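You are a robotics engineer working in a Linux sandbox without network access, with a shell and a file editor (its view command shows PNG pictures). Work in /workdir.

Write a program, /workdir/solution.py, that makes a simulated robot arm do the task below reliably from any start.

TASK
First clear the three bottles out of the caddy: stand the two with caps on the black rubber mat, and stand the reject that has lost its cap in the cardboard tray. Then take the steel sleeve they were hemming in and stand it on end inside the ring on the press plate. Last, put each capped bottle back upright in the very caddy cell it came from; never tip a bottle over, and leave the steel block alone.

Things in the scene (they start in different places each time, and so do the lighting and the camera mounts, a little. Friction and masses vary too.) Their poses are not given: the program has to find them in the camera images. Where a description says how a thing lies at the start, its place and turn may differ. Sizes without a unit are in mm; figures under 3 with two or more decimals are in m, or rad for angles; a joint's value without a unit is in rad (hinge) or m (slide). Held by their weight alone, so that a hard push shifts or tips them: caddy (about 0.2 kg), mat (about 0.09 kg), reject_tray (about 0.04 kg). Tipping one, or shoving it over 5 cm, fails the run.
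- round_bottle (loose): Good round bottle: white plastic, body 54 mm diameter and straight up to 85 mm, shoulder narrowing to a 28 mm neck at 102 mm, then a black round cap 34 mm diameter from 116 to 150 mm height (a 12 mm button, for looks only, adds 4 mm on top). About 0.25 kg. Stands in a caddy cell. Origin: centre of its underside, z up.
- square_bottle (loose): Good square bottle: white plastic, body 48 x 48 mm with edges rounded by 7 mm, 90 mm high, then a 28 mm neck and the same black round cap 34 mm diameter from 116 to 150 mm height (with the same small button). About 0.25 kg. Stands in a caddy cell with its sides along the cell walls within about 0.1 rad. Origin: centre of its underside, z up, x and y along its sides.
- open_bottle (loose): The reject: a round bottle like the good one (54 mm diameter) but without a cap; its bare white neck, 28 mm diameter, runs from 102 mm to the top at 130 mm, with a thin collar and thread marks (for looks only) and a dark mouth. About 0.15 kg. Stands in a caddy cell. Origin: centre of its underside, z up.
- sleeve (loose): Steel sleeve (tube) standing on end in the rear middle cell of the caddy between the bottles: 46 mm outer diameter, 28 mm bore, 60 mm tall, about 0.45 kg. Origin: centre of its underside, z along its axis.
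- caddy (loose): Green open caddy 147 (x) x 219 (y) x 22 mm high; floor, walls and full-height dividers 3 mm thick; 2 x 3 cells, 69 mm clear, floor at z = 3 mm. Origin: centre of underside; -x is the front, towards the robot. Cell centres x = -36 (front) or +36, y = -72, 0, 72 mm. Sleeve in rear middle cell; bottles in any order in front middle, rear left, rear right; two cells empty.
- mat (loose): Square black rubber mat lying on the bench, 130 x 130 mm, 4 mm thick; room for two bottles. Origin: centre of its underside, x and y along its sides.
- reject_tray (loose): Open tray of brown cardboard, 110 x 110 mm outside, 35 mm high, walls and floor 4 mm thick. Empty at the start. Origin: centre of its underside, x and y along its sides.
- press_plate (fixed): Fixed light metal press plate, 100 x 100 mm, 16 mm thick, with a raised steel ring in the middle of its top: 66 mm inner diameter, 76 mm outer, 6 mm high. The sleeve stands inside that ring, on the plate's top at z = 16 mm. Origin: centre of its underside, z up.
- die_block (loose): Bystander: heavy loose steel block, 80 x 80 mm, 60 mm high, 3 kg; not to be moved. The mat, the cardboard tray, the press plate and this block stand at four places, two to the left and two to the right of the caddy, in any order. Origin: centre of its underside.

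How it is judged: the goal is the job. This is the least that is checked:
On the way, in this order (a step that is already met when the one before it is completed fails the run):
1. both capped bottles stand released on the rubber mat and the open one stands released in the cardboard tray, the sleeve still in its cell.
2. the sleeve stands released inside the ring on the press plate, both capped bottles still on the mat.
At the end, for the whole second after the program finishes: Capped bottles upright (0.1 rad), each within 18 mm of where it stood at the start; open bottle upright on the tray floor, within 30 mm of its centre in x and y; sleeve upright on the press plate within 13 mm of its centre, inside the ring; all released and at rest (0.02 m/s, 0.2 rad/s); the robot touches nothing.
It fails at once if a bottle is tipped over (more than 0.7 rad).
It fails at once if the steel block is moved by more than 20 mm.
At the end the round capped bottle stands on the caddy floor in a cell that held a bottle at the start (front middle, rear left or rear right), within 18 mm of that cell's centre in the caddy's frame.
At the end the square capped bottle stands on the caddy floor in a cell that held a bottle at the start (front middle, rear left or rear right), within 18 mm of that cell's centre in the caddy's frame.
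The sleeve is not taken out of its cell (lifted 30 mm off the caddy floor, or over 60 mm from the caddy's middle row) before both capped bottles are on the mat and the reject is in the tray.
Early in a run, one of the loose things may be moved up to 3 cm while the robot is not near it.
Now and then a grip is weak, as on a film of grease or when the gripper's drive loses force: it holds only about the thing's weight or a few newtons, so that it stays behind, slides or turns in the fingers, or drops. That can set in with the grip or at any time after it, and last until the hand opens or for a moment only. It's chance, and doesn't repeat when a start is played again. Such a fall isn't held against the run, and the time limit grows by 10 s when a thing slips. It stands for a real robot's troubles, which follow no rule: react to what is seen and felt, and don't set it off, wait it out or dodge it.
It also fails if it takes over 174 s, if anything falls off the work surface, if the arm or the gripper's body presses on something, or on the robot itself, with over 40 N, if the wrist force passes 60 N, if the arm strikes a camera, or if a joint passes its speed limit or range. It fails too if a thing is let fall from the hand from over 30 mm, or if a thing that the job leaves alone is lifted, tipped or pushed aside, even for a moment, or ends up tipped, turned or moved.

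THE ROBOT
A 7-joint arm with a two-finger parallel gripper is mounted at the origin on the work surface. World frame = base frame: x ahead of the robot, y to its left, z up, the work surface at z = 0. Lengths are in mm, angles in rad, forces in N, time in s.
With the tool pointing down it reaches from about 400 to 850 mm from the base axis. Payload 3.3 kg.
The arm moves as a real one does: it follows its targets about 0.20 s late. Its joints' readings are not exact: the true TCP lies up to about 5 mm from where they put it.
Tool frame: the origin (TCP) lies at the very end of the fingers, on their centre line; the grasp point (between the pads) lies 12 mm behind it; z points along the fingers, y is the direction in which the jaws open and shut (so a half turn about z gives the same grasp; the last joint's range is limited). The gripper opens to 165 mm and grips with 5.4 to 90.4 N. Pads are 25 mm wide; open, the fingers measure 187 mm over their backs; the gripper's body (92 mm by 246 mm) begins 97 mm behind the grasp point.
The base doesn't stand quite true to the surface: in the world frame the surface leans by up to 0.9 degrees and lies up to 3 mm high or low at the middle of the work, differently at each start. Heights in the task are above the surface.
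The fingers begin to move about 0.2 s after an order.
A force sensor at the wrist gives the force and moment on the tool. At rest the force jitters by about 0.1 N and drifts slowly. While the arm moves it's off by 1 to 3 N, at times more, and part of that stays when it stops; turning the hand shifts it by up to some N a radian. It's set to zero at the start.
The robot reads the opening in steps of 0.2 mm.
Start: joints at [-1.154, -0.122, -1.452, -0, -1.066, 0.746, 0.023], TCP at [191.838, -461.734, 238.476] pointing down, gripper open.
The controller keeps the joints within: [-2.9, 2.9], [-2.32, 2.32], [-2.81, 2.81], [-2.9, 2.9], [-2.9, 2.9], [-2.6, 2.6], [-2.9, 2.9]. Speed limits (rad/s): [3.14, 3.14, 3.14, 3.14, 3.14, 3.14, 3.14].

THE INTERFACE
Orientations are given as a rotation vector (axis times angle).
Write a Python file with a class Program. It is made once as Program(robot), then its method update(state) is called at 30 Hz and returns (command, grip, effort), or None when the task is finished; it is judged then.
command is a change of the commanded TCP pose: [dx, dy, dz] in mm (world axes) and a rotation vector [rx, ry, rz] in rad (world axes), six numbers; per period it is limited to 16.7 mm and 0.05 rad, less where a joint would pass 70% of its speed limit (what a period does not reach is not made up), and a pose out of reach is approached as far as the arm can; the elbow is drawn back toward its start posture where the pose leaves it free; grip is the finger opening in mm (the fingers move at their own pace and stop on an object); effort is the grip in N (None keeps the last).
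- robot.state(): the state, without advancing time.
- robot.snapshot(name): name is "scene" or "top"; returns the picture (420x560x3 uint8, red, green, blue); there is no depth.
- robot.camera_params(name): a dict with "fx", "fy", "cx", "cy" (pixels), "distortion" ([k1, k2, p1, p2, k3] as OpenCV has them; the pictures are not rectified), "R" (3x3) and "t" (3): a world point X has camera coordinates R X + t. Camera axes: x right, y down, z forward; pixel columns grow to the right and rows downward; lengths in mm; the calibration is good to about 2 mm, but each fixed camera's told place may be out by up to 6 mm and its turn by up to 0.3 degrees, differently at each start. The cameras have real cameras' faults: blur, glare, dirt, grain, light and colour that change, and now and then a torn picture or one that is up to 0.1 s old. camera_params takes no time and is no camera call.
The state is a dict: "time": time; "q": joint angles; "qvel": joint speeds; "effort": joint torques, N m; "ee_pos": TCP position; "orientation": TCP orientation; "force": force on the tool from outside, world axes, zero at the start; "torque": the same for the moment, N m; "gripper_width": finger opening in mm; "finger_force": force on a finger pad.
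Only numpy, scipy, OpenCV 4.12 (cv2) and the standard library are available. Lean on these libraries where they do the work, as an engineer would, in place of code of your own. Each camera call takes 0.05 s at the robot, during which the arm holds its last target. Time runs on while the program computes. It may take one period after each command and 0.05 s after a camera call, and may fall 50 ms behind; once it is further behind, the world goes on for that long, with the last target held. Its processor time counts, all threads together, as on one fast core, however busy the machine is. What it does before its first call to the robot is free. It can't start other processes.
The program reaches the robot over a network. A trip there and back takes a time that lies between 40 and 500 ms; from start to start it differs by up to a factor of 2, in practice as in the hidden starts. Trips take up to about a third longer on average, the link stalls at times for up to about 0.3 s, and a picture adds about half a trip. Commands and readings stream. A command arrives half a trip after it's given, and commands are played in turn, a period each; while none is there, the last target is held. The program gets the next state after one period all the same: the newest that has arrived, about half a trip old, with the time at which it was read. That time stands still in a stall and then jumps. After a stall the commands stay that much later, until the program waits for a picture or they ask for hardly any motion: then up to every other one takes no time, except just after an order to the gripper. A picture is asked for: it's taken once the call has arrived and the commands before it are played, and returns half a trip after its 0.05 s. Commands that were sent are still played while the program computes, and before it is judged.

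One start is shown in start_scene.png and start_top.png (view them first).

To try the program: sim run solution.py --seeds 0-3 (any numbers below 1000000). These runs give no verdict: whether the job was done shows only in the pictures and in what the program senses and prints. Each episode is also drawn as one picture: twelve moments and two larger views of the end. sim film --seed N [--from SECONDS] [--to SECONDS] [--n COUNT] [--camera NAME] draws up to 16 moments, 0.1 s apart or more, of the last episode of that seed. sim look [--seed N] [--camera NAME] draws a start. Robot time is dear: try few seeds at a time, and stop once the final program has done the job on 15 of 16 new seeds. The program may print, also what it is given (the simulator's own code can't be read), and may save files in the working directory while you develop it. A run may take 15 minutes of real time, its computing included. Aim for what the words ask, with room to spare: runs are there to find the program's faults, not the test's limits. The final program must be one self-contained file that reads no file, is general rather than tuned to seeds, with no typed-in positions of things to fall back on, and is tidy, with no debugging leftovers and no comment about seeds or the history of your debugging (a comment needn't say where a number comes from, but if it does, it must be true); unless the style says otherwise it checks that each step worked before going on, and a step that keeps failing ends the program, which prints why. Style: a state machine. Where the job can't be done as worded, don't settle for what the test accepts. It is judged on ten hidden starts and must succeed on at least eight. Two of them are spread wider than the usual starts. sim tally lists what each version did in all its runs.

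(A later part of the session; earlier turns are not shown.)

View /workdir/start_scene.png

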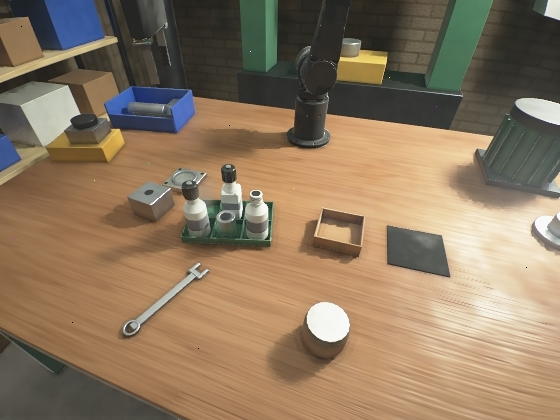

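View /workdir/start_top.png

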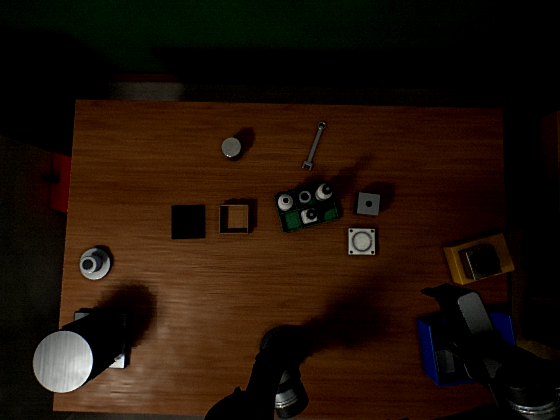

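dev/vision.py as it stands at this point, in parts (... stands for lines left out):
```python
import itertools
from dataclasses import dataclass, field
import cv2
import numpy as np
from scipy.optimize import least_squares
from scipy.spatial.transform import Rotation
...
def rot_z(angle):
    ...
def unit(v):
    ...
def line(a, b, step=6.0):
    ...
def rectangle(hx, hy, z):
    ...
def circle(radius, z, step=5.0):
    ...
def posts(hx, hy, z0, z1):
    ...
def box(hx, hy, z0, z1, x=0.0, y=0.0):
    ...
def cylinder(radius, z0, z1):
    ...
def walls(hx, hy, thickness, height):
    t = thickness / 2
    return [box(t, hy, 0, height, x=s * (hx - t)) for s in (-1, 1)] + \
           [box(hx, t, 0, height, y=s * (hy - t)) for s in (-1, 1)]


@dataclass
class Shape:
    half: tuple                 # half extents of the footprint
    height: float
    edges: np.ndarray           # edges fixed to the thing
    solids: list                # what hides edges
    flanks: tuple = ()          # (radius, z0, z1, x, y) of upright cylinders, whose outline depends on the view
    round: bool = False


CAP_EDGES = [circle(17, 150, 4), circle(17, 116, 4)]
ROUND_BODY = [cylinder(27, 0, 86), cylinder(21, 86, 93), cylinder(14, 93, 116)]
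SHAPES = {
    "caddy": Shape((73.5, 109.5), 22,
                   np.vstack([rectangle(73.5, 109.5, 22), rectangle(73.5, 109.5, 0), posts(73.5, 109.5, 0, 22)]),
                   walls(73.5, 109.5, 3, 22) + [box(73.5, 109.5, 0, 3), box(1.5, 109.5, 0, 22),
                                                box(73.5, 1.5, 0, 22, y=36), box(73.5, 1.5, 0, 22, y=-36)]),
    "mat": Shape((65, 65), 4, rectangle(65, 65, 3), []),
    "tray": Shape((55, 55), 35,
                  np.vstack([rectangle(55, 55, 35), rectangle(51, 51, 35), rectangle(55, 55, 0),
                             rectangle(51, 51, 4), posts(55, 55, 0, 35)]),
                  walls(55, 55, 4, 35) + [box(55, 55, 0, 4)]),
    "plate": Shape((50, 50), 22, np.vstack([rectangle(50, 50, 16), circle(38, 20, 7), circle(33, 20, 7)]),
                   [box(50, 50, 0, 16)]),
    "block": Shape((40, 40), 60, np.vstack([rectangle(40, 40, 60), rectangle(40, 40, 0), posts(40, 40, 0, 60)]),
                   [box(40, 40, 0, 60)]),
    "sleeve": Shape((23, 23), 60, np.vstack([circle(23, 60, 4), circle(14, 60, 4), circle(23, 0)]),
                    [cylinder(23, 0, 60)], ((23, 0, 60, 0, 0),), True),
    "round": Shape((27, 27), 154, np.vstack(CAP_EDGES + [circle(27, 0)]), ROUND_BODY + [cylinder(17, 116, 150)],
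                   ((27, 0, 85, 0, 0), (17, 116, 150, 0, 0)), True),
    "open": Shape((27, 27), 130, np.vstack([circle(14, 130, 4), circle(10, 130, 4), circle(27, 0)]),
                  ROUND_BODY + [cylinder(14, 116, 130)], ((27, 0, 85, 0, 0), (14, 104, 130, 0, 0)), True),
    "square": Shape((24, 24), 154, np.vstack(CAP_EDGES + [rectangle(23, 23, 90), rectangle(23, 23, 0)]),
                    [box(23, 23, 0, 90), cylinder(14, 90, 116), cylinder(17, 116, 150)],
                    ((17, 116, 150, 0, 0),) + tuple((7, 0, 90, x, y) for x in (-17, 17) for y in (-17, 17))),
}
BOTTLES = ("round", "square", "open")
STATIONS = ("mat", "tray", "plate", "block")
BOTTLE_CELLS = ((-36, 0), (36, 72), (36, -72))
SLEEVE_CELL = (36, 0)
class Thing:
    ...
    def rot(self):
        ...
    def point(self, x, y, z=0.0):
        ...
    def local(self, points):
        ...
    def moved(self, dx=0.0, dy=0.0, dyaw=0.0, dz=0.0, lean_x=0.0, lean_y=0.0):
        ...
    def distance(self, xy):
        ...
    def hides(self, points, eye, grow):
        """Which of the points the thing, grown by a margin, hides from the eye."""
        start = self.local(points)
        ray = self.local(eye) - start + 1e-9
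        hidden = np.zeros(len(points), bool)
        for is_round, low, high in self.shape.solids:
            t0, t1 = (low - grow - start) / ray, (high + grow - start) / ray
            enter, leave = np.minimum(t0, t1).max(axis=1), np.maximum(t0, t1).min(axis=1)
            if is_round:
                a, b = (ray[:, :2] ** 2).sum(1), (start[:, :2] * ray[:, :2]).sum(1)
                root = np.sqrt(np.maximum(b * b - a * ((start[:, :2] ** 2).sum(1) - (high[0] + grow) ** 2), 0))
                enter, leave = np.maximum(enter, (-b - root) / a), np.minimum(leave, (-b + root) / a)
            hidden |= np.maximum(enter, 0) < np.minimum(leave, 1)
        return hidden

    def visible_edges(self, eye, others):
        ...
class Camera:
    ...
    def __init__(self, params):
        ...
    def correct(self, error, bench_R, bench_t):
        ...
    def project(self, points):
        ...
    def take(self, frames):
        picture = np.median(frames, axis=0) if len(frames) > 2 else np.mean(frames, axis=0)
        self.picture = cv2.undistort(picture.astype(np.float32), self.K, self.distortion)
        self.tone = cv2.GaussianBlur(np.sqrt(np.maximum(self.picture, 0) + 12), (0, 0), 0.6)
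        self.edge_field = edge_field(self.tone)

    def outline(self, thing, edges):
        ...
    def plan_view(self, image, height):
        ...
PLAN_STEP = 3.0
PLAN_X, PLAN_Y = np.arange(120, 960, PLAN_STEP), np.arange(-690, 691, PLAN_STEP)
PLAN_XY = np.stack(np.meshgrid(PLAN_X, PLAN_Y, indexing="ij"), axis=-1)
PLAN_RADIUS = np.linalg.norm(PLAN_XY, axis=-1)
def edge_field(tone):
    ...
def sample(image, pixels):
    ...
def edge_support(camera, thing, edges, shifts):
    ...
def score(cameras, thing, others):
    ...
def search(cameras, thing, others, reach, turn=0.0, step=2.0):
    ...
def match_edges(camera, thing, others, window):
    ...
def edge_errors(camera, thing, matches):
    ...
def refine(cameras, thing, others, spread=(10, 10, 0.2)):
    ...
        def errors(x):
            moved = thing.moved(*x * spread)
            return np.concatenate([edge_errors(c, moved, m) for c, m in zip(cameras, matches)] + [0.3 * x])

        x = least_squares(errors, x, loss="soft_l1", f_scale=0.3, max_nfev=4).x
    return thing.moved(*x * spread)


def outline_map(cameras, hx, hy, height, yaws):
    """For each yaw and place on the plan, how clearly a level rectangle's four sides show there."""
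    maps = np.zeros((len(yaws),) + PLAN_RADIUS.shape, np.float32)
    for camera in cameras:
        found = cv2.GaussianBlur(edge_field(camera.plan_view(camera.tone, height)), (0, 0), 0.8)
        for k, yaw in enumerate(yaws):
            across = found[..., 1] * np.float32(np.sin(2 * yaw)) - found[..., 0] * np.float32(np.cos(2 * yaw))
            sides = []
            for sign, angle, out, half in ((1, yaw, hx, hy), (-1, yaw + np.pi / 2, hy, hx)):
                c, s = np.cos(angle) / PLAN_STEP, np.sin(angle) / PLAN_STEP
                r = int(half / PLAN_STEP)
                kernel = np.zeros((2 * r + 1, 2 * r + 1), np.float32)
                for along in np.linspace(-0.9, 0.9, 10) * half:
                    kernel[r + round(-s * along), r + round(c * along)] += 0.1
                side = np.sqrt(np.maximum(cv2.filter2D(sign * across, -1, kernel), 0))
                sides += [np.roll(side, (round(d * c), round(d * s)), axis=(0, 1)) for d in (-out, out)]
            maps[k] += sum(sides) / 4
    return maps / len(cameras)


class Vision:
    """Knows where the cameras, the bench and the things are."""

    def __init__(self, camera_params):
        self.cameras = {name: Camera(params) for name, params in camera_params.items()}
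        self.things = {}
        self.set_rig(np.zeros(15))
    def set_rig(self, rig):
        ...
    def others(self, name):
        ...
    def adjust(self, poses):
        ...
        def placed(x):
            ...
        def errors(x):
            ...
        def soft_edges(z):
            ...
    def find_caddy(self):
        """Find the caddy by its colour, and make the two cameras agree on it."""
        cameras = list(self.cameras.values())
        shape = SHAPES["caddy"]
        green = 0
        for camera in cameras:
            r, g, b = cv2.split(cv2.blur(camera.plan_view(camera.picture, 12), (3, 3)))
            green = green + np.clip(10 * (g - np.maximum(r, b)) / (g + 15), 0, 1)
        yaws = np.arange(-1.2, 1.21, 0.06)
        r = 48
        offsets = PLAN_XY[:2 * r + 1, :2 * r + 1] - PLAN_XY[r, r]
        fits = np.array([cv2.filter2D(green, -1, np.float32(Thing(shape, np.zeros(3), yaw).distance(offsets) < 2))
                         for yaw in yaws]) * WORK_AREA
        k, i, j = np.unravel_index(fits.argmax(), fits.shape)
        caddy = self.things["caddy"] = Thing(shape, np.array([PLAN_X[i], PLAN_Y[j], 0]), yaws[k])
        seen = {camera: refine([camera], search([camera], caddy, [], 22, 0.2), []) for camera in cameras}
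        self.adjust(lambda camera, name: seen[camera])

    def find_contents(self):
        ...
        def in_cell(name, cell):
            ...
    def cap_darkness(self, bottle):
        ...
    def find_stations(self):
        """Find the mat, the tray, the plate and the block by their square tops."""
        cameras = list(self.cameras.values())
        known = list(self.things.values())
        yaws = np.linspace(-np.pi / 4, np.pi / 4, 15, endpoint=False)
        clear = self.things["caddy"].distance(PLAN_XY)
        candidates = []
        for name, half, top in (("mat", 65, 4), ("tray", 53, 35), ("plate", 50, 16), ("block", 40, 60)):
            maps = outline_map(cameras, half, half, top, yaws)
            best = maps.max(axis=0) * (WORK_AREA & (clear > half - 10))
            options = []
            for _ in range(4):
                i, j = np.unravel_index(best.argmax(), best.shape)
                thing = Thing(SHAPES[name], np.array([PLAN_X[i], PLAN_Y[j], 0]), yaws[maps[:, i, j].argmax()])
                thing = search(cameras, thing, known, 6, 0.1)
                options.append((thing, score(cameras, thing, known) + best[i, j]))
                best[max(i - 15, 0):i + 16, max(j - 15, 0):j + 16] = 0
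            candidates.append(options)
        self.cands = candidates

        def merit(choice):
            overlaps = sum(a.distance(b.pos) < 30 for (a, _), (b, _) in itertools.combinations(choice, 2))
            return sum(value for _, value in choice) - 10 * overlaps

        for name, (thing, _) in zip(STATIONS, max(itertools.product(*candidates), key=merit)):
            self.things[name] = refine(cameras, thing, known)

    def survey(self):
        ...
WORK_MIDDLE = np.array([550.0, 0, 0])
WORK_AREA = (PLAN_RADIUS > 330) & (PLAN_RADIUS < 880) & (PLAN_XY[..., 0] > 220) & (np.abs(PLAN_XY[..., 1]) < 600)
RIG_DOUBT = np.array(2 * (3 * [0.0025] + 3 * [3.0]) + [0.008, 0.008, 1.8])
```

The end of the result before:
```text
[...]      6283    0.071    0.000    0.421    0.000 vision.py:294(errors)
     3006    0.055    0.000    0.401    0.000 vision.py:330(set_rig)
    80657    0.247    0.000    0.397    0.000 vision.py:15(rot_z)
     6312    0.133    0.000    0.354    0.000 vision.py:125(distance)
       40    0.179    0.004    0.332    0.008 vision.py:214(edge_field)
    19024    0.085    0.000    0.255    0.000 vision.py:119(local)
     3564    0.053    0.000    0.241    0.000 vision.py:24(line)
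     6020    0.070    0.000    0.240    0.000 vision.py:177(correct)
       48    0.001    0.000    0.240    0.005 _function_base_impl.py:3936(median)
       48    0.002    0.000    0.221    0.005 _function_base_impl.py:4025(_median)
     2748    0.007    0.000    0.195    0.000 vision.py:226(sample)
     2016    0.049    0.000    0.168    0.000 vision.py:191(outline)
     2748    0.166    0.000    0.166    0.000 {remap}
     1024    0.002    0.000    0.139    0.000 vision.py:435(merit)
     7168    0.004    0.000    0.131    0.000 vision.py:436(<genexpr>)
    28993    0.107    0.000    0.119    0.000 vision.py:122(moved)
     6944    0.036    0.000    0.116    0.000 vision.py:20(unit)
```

```bash
cd /workdir; python3 - <<'E'
s=open('dev/vision.py').read()
a=s.index('def outline_map'); b=s.index('class Vision')
s=s[:a]+'''def filter_turned(image, yaw, function):
    """Apply a filter to a plan image with the rows and columns turned by the yaw."""
    h, w = image.shape
    size = int(np.hypot(h, w))
    turn = cv2.getRotationMatrix2D((w / 2, h / 2), -np.degrees(yaw), 1)
    turn[:, 2] += (size - w) / 2, (size - h) / 2
    filtered = function(cv2.warpAffine(image, turn, (size, size)))
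    return cv2.warpAffine(filtered, turn, (w, h), flags=cv2.INTER_LINEAR | cv2.WARP_INVERSE_MAP)


def square_maps(cameras, half, height, yaws):
    """For each yaw and place on the plan, how clearly the four sides of a level square show there."""
    out = round(half / PLAN_STEP)

    def sides(across):
        rows = np.sqrt(np.maximum(cv2.blur(across, (2 * out - 1, 1)), 0))
        columns = np.sqrt(np.maximum(-cv2.blur(across, (1, 2 * out - 1)), 0))
        return sum(np.roll(rows, d, axis=0) + np.roll(columns, d, axis=1) for d in (-out, out)) / 4

    found = sum(edge_field(camera.plan_view(camera.tone, height)) for camera in cameras) / len(cameras)
    cos2, sin2 = cv2.split(cv2.GaussianBlur(found, (0, 0), 0.8))
    return np.array([filter_turned(cv2.addWeighted(sin2, np.sin(2 * yaw), cos2, -np.cos(2 * yaw), 0), yaw, sides)
                     for yaw in yaws])


'''+s[b:]
s=s.replace('outline_map(cameras, half, half, top, yaws)','square_maps(cameras, half, top, yaws)')
a=s.index('        r = 48'); b=s.index('        k, i, j = np.unravel')
s=s[:a]+'''        size = tuple(int(2 * half / PLAN_STEP) | 1 for half in shape.half[::-1])
        fits = np.array([filter_turned(green, yaw, lambda image: cv2.blur(image, size)) for yaw in yaws]) * WORK_AREA
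'''+s[b:]
s=s.replace('np.arange(-1.2, 1.21, 0.06)','np.arange(-1.2, 1.21, 0.1)')
s=s.replace('''np.vstack(CAP_EDGES + [circle(27, 0)])''','''np.vstack(CAP_EDGES + ROUND_EDGES)''')
s=s.replace('''np.vstack([circle(14, 130, 4), circle(10, 130, 4), circle(27, 0)])''','''np.vstack([circle(14, 130, 4), circle(10, 130, 4)] + ROUND_EDGES)''')
s=s.replace('''ROUND_BODY = [cylinder(27, 0, 86), cylinder(21, 86, 93), cylinder(14, 93, 116)]''','''ROUND_EDGES = [circle(27, 0), circle(27, 85)]
ROUND_BODY = [cylinder(27, 0, 85), cylinder(21, 85, 93), cylinder(14, 93, 116)]''')
s=s.replace('''        ray = self.local(eye) - start + 1e-9
        hidden = np.zeros(len(points), bool)
''','''        ray = self.local(eye) - start + 1e-9
        hidden = np.zeros(len(points), bool)
        middle = np.array([0, 0, self.shape.height / 2])
        if np.linalg.norm(np.cross(middle - start, unit(ray)), axis=1).min() > np.hypot.reduce(self.shape.half + (middle[2],)) + grow:
            return hidden
''')
s=s.replace('''        picture = np.median(frames, axis=0) if len(frames) > 2 else np.mean(frames, axis=0)
''','''        a, b, c = frames
        picture = np.maximum(np.minimum(a, b), np.minimum(np.maximum(a, b), c))
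''')
open('dev/vision.py','w').write(s)
E
export OMP_NUM_THREADS=1 OPENBLAS_NUM_THREADS=1; python3 dev/tv.py | grep -v caddy
```

```bash
cd /workdir; cat > dev/exp_tail.py <<'E'

import pickle,glob
from scipy.ndimage import convolve1d
class Program:
    def __init__(s, robot):
        s.r=robot; s.g=s.run(); s.log=[]; s.grip=165; s.eff=30; s.pics=[]; s.tag=''
    def update(s, st):
        s.st=st
        c=next(s.g,None)
        if c is None:
            pickle.dump((s.log,s.pics,s.cp),open('/workdir/dev/exp.pkl','wb')); return None
        s.log.append((dict(st),s.p.copy(),s.tag,s.grip))
        return c,s.grip,s.eff
    def wait(s,t):
        for _ in range(int(t*30)): yield np.zeros(6)
    def move(s,p,yaw=None,v=200,stop=None):
        p=np.array(p,float); p0=s.p.copy(); R0=s.R
        R1=R0 if yaw is None else Rotation.from_euler('xz',[np.pi,yaw])
        rv=(R1*R0.inv()).as_rotvec()
        n=int(max(np.linalg.norm(p-p0)/v,np.linalg.norm(rv)/0.8)*30)+1
        w=np.hanning(14); d=np.convolve(np.ones(n)/n,w/w.sum())
        for k in d:
            if stop and stop(): return
            s.p=s.p+k*(p-p0); s.R=Rotation.from_rotvec(k*rv)*s.R
            yield np.r_[k*(p-p0),k*rv]
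    def snap(s):
        s.pics.append((dict(s.st),{c:[s.r.snapshot(c) for _ in range(3)] for c in ('scene','top')}))
    def run(s):
        s.p=s.st['ee_pos'].copy(); s.R=Rotation.from_rotvec(s.st['orientation'])
        s.cp={c:s.r.camera_params(c) for c in('scene','top')}
        v=Vision(s.cp); s.snap()
        for c in v.cameras: v.cameras[c].take(s.pics[-1][1][c])
        cells=v.survey(); print(cells,{k:(t.pos.round(),round(t.yaw,2)) for k,t in v.things.items()})
        W=lambda p: v.bench_R@p+v.bench_t
        n=[k for k in cells if cells[k]==(-36,0)][0]
        b=v.things[n].pos; H=SHAPES[n].height-28
        s.grip=70
        s.tag='go'; yield from s.move([430,-300,240],np.pi-.5,300); yield from s.move(W(b+(0,0,190)),np.pi,300); yield from s.wait(1); s.snap()
        s.tag='down'; yield from s.move(W(b+(0,0,H)),v=100); yield from s.wait(.6); s.snap()
        s.tag='close'; s.grip=0; yield from s.wait(2); s.snap()
        s.tag='lift'; yield from s.move(W(b+(0,0,H+40)),v=100); yield from s.wait(1); s.snap()
        s.tag='carry'; yield from s.move(W(b+(-110,0,H+40)),v=150); yield from s.move(W(b+(-110,100,H+40)),v=150); yield from s.wait(1); s.snap()
        s.tag='lower'; yield from s.move(W(b+(-110,100,H+8)),v=80); yield from s.wait(.5); f0=s.st['force'][2]
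        s.tag='touch'; yield from s.move(W(b+(-110,100,H-15)),v=12,stop=lambda:s.st['force'][2]-f0>4); s.tag='held'; yield from s.wait(1); s.snap()
        s.tag='open'; s.grip=70; yield from s.wait(1.2); s.snap()
        s.tag='up'; yield from s.move(W(b+(-110,100,200)),v=150); yield from s.wait(.5); s.snap()
        s.tag='left'; yield from s.move([430,350,200],np.pi+.6,v=250); yield from s.wait(.5); s.snap()
E
cat dev/vision.py dev/exp_tail.py > dev/exp.py; sim run dev/exp.py --seeds 2; python3 -c "import matplotlib; print('mpl')"
```

```text
0 t 2.39 rig [-0.3  0.1  0.2 -0.5  0.7  1.4 -0.6 -0.6 -0.6  0.5 -0.7  1.   0.2  1.4 -1.4]
   cand [[1.5, 0.79], [1.07, 0.85], [1.13, 0.84], [1.29, 0.74]]
   fits [[0.76, 0.32, 0.65], [0.68, 0.32, 0.7], [-0.03, 0.4, 0.27]]
1 t 1.89 rig [ 0.3  0.1 -0.7  0.4  0.4 -0.7  0.4 -0.1  0.2 -0.4 -0.4  0.5  1.4  0.   0.1]
   cand [[1.56, 0.88], [1.17, 0.83], [1.14, 0.89], [1.14, 0.71]]
   fits [[0.3, 0.72, 0.86], [0.19, 0.77, 0.7], [0.5, -0.09, 0.02]]
2 t 1.61 rig [-0.2  0.2 -0.7  0.7  0.   0.7  0.7  0.2  0.4 -0.7 -0.1 -0.5  1.3  0.2 -0.1]
   cand [[1.57, 0.85], [1.2, 0.75], [1.23, 0.62], [1.27, 0.65]]
   fits [[0.38, 0.83, 0.8], [0.24, 0.69, 0.8], [0.47, 0.39, 0.23]]
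3 t 1.16 rig [ 0.6 -0.6 -0.6 -0.1  0.1 -0.7 -0.3 -0.1  0.8  0.1 -0.2  1.3  0.1  1.4 -0.3]
   cand [[1.41, 0.84], [1.12, 0.84], [1.12, 0.85], [1.27, 0.67]]
   fits [[0.85, 0.88, 0.46], [0.78, 0.75, 0.29], [0.02, 0.0, 0.42]]
4 t 1.54 rig [-0.8  0.  -0.1  0.1 -0.3  0.9 -0.   0.3  0.2 -0.1  0.3  0.1  0.3 -0.9 -0.7]
   cand [[1.61, 0.76], [1.06, 0.75], [1.23, 0.76], [1.27, 0.71]]
   fits [[0.87, 0.36, 0.69], [0.78, 0.33, 0.74], [0.09, 0.49, 0.05]]
5 t 1.50 rig [ 0.  -0.6 -1.  -0.1  0.3 -0.4 -0.3 -0.1  1.   0.1 -0.3  1.2  1.2  0.2 -0.5]
   cand [[1.46, 0.87], [1.14, 0.76], [1.09, 0.93], [1.15, 0.84]]
   fits [[0.85, 0.74, 0.38], [0.74, 0.77, 0.26], [0.03, 0.3, 0.52]]
6 t 2.13 rig [ 0.3  0.  -0.5  0.2  0.4 -0.3 -0.   0.2  0.1 -0.2 -0.4  1.  -0.   0.8 -0.4]
   cand [[1.47, 0.79], [1.17, 0.91], [1.19, 0.72], [1.29, 0.68]]
   fits [[0.48, 0.95, 0.77], [0.28, 0.79, 0.77], [0.3, 0.06, -0.03]]
7 t 2.08 rig [ 0.3  1.1  0.4  0.4 -0.5 -0.7  0.5  0.2 -0.8 -0.4  0.5  0.3  1.3 -0.6  0.2]
   cand [[1.5, 0.85], [1.15, 0.89], [1.23, 0.7], [1.25, 0.76]]
   fits [[0.96, 0.58, 0.77], [0.83, 0.42, 0.76], [0.05, 0.34, -0.08]]
8 t 2.09 rig [-0.4 -0.7 -0.4 -0.4 -0.3  0.4 -0.4  0.4  0.9  0.4  0.3 -0.3 -0.9 -0.2 -0. ]
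   cand [[1.54, 0.87], [1.16, 0.85], [1.2, 0.87], [1.28, 0.68]]
   fits [[0.93, 0.53, 0.8], [0.76, 0.28, 0.83], [0.07, 0.35, -0.07]]
9 t 2.25 rig [ 0.5 -0.1 -0.1  0.7  0.2  0.3  0.7 -0.2  0.2 -0.7 -0.2 -0.  -0.   0.8 -0.2]
   cand [[1.57, 0.83], [1.23, 0.82], [1.11, 0.84], [1.28, 0.7]]
   fits [[0.31, 0.87, 0.92], [0.18, 0.81, 0.78], [0.43, -0.04, 0.09]]
10 t 2.27 rig [ 0.2  0.6  0.2 -0.3 -0.1  0.  -0.4 -0.1 -0.5  0.4  0.1  1.1  0.8  1.  -0.7]
   cand [[1.53, 0.99], [1.21, 0.79], [1.16, 0.91], [1.25, 0.63]]
   fits [[0.85, 0.41, 0.57], [0.8, 0.29, 0.73], [0.02, 0.3, 0.12]]
11 t 2.15 rig [-0.2 -0.7 -0.1 -0.5 -0.1  0.4 -0.3 -0.1  0.5  0.5  0.1  0.4 -1.  -0.6 -0.4]
   cand [[1.59, 0.79], [1.14, 0.8], [1.02, 0.75], [1.08, 0.62]]
   fits [[0.34, 0.84, 0.85], [0.3, 0.84, 0.72], [0.53, -0.07, 0.09]]
```

```text
seed 2: ran (35.31 s, 1.84 s of it while the program computed)
  peaks (forces smoothed over 0.04 s; joint_speed as a share of its limit): {'wrist_N': 15.25, 'joint_speed': 0.2}
  printed:
    {'round': (36, 72), 'square': (36, -72), 'open': (-36, 0)} {'caddy': (array([640.,   0.,   0.]), np.float64(0.09)), 'round': (array([668.,  78.,   3.]), np.float64(-0.5)), 'square': (array([684., -65.,   3.]), np.float64(0.06)), 'open': (array([603.,   1.,   3.]), np.float64(-0.11)), 'sleeve': (array([676.,   8.,   3.]), np.float64(0.37)), 'mat': (array([ 539., -370.,    0.]), np.float64(-0.08)), 'tray': (array([ 397., -288.,    0.]), np.float64(-0.16)), 'plate': (array([498., 328.,   0.]), np.float64(0.07)), 'block': (array([386., 232.,   0.]), np.float64(0.11))}
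seed 2 drawn, picture: /workdir/pics/film_13_2.png
1 run
Traceback (most recent call last):
  File "<string>", line 1, in <module>
    import matplotlib; print('mpl')
    ^^^^^^^^^^^^^^^^^
ModuleNotFoundError: No module named 'matplotlib'
```

View /workdir/pics/film_13_2.png

```bash
cd /workdir; cat > dev/plot.py <<'E'
import pickle,numpy as np,cv2,sys
def plot(t,series,tags,path,W=1900,H=190):
    im=np.full((H*len(series),W,3),255,np.uint8); X=lambda t_:(60+(t_-t[0])/(t[-1]-t[0])*(W-70))
    for k,(name,y) in enumerate(series):
        y=np.array(y,float).reshape(len(t),-1); lo,hi=y.min(),y.max()+1e-6
        Y=lambda v:k*H+H-12-(v-lo)/(hi-lo)*(H-28)
        for v in np.linspace(lo,hi,5): cv2.line(im,(60,int(Y(v))),(W,int(Y(v))),(225,225,225)); cv2.putText(im,'%.2f'%v,(0,int(Y(v))+4),0,.4,(0,0,0))
        for j in range(y.shape[1]): cv2.polylines(im,[np.c_[X(t),Y(y[:,j])].astype(np.int32)],False,[(0,0,255),(0,160,0),(255,0,0)][j%3],1,cv2.LINE_AA)
        cv2.putText(im,name,(70,k*H+26),0,.5,(0,0,0))
    r=0
    for i in range(len(t)):
        if i==0 or tags[i]!=tags[i-1]:
            r+=1; cv2.line(im,(int(X(t[i])),0),(int(X(t[i])),len(im)),(190,190,190)); cv2.putText(im,'%s %.1f'%(tags[i],t[i]),(int(X(t[i])),12+r%3*H),0,.4,(120,0,120))
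    cv2.imwrite(path,im)
if __name__=='__main__':
    log,pics,cp=pickle.load(open('dev/exp.pkl','rb'))
    g=lambda k:np.array([l[0][k] for l in log]); t=g('time'); p=np.array([l[1] for l in log])
    plot(t,[('err',(g('ee_pos')-p).clip(-5,5)),('F',g('force').clip(-5,20)),('T',g('torque')),('w',g('gripper_width')),('ff',g('finger_force')),('z',np.c_[g('ee_pos')[:,2],p[:,2]])],[l[2] for l in log],'dev/p.png')
    for l in log:
        if l[2] in('touch','held') and l[0]['time']>0: print(l[2],round(l[0]['time'],2),round(l[1][2],1),l[0]['ee_pos'].round(2),l[0]['force'].round(1))
    cv2.imwrite('dev/z.png',np.vstack([np.hstack([pics[i][1][c][0][:,:,::-1] for i in r]) for r in ((1,2,4),(5,8,9)) for c in('scene','top')]))
E
python3 dev/plot.py | awk 'NR%2==0'
```

View /workdir/dev/p.png

View /workdir/dev/z.png

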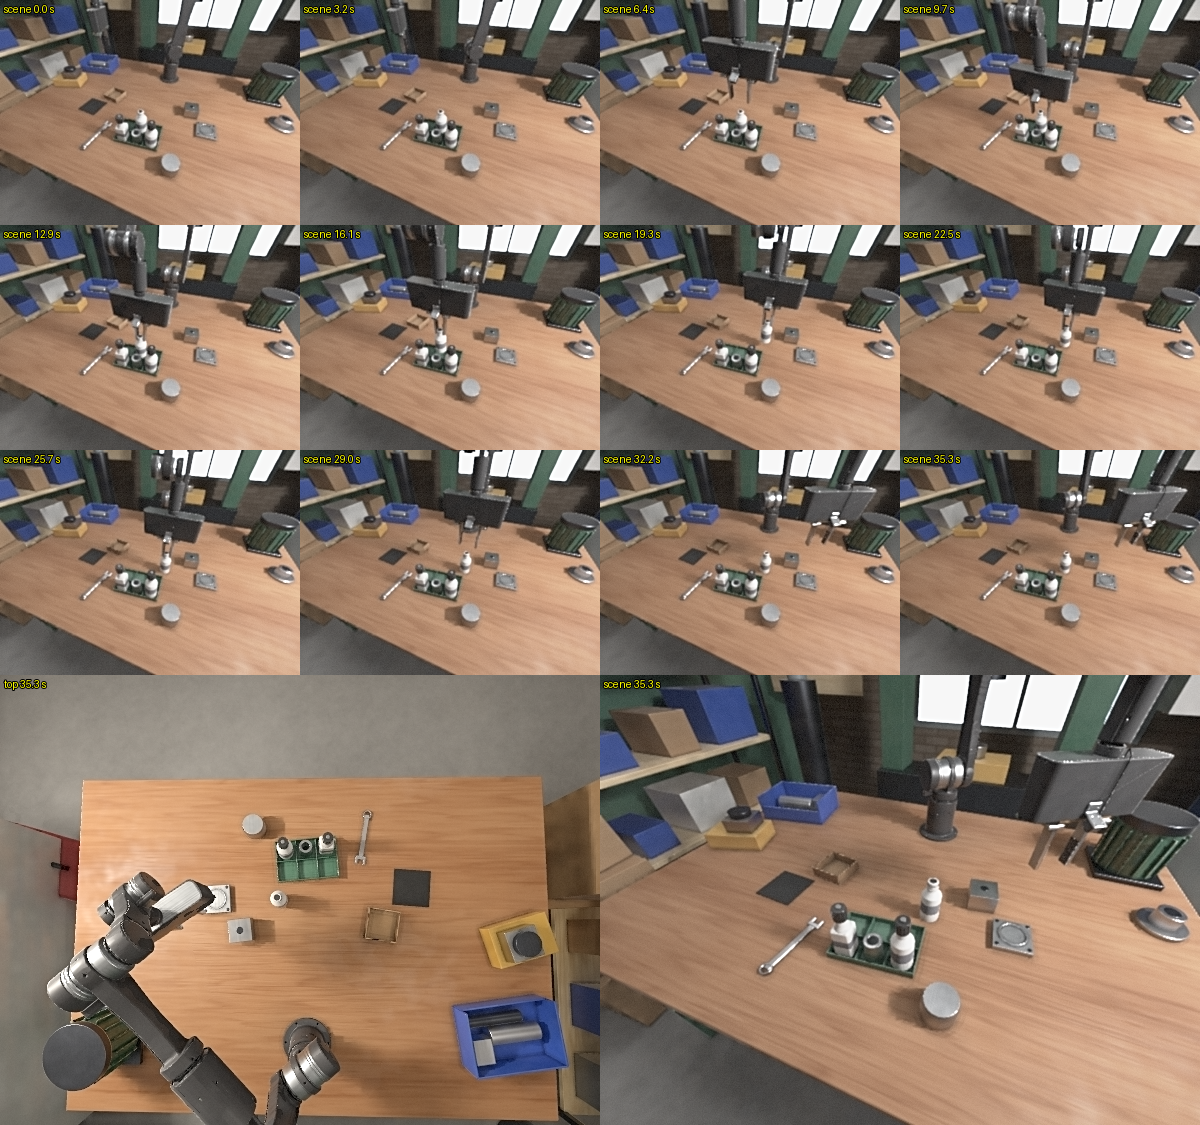

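```text
touch 22.23 113.9 [491.9   97.97 116.62] [ 0.2 -0.2 -1.2]
touch 22.28 113.8 [491.89  97.98 116.58] [ 0.1 -0.2 -1.1]
touch 22.36 113.6 [491.88  97.98 116.55] [ 0.1 -0.2 -1.2]
touch 22.42 113.1 [491.87  97.97 116.52] [ 0.2 -0.2 -1.2]
touch 22.49 112.5 [491.87  97.97 116.49] [ 0.1 -0.3 -1.1]
touch 22.53 111.7 [491.87  97.97 116.45] [ 0.1 -0.4 -1.3]
touch 22.62 110.9 [491.83  97.96 116.21] [ 0.1 -0.5 -1.1]
touch 22.68 110.1 [491.84  97.97 115.87] [ 0.  -0.1 -1. ]
touch 22.74 109.3 [491.84  97.97 115.42] [-0.  -0.4 -0.9]
touch 22.82 108.5 [491.82  97.96 114.7 ] [ 0.2 -0.  -0.8]
touch 22.88 107.7 [491.81  97.96 113.98] [-0.1 -0.1 -1.1]
touch 22.96 106.9 [491.8   97.96 113.13] [-0.4  0.2 -1.4]
touch 23.02 106.1 [491.8   97.96 112.36] [-0.2 -0.1 -0.8]
touch 23.09 105.3 [491.79  98.   111.59] [-0.1  0.1 -1. ]
touch 23.16 104.5 [491.8   98.03 110.8 ] [-0.1 -0.2 -0.7]
touch 23.23 103.8 [491.79  98.05 110.02] [ 0.2 -0.1 -0.9]
touch 23.28 103.0 [491.79  98.06 109.33] [-0.3  0.1 -0.9]
touch 23.36 102.2 [491.8   98.07 108.44] [-0.   0.4 -1. ]
touch 23.42 101.4 [491.8   98.07 107.75] [-0.1  0.2 -1. ]
touch 23.48 100.6 [491.8   98.08 106.96] [-0.1 -0.1 -1. ]
touch 23.55 99.8 [491.8   98.08 106.17] [-0.  -0.2 -1.1]
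touch 23.62 99.0 [491.8   98.09 105.38] [ 0.1  0.1 -0.8]
held 23.68 99.0 [491.98  98.15 104.97] [-0.   0.4  3. ]
held 23.74 99.0 [491.91  98.17 104.93] [-0.3  0.8  6.4]
held 23.82 99.0 [492.03  98.25 104.87] [-0.9  0.7 10.4]
held 23.89 99.0 [492.18  98.31 104.85] [-1.4  0.6 12.9]
held 23.96 99.0 [492.23  98.34 104.84] [-1.6  0.6 13.9]
held 24.01 99.0 [492.25  98.35 104.83] [-1.8  0.6 14.2]
held 24.08 99.0 [492.28  98.37 104.83] [-1.8  0.7 14.8]
held 24.16 99.0 [492.29  98.37 104.82] [-1.9  0.7 14.9]
held 24.23 99.0 [492.3   98.37 104.82] [-1.9  0.6 15. ]
held 24.24 99.0 [492.3   98.38 104.82] [-1.9  0.7 15. ]
held 24.34 99.0 [492.31  98.38 104.82] [-2.   0.6 15.1]
held 24.42 99.0 [492.32  98.38 104.82] [-2.   0.5 15.2]
held 24.49 99.0 [492.33  98.38 104.82] [-1.9  0.5 15.3]
held 24.56 99.0 [492.33  98.38 104.82] [-1.9  0.6 15.4]
held 24.62 99.0 [492.33  98.38 104.82] [-2.   0.6 15.4]
```

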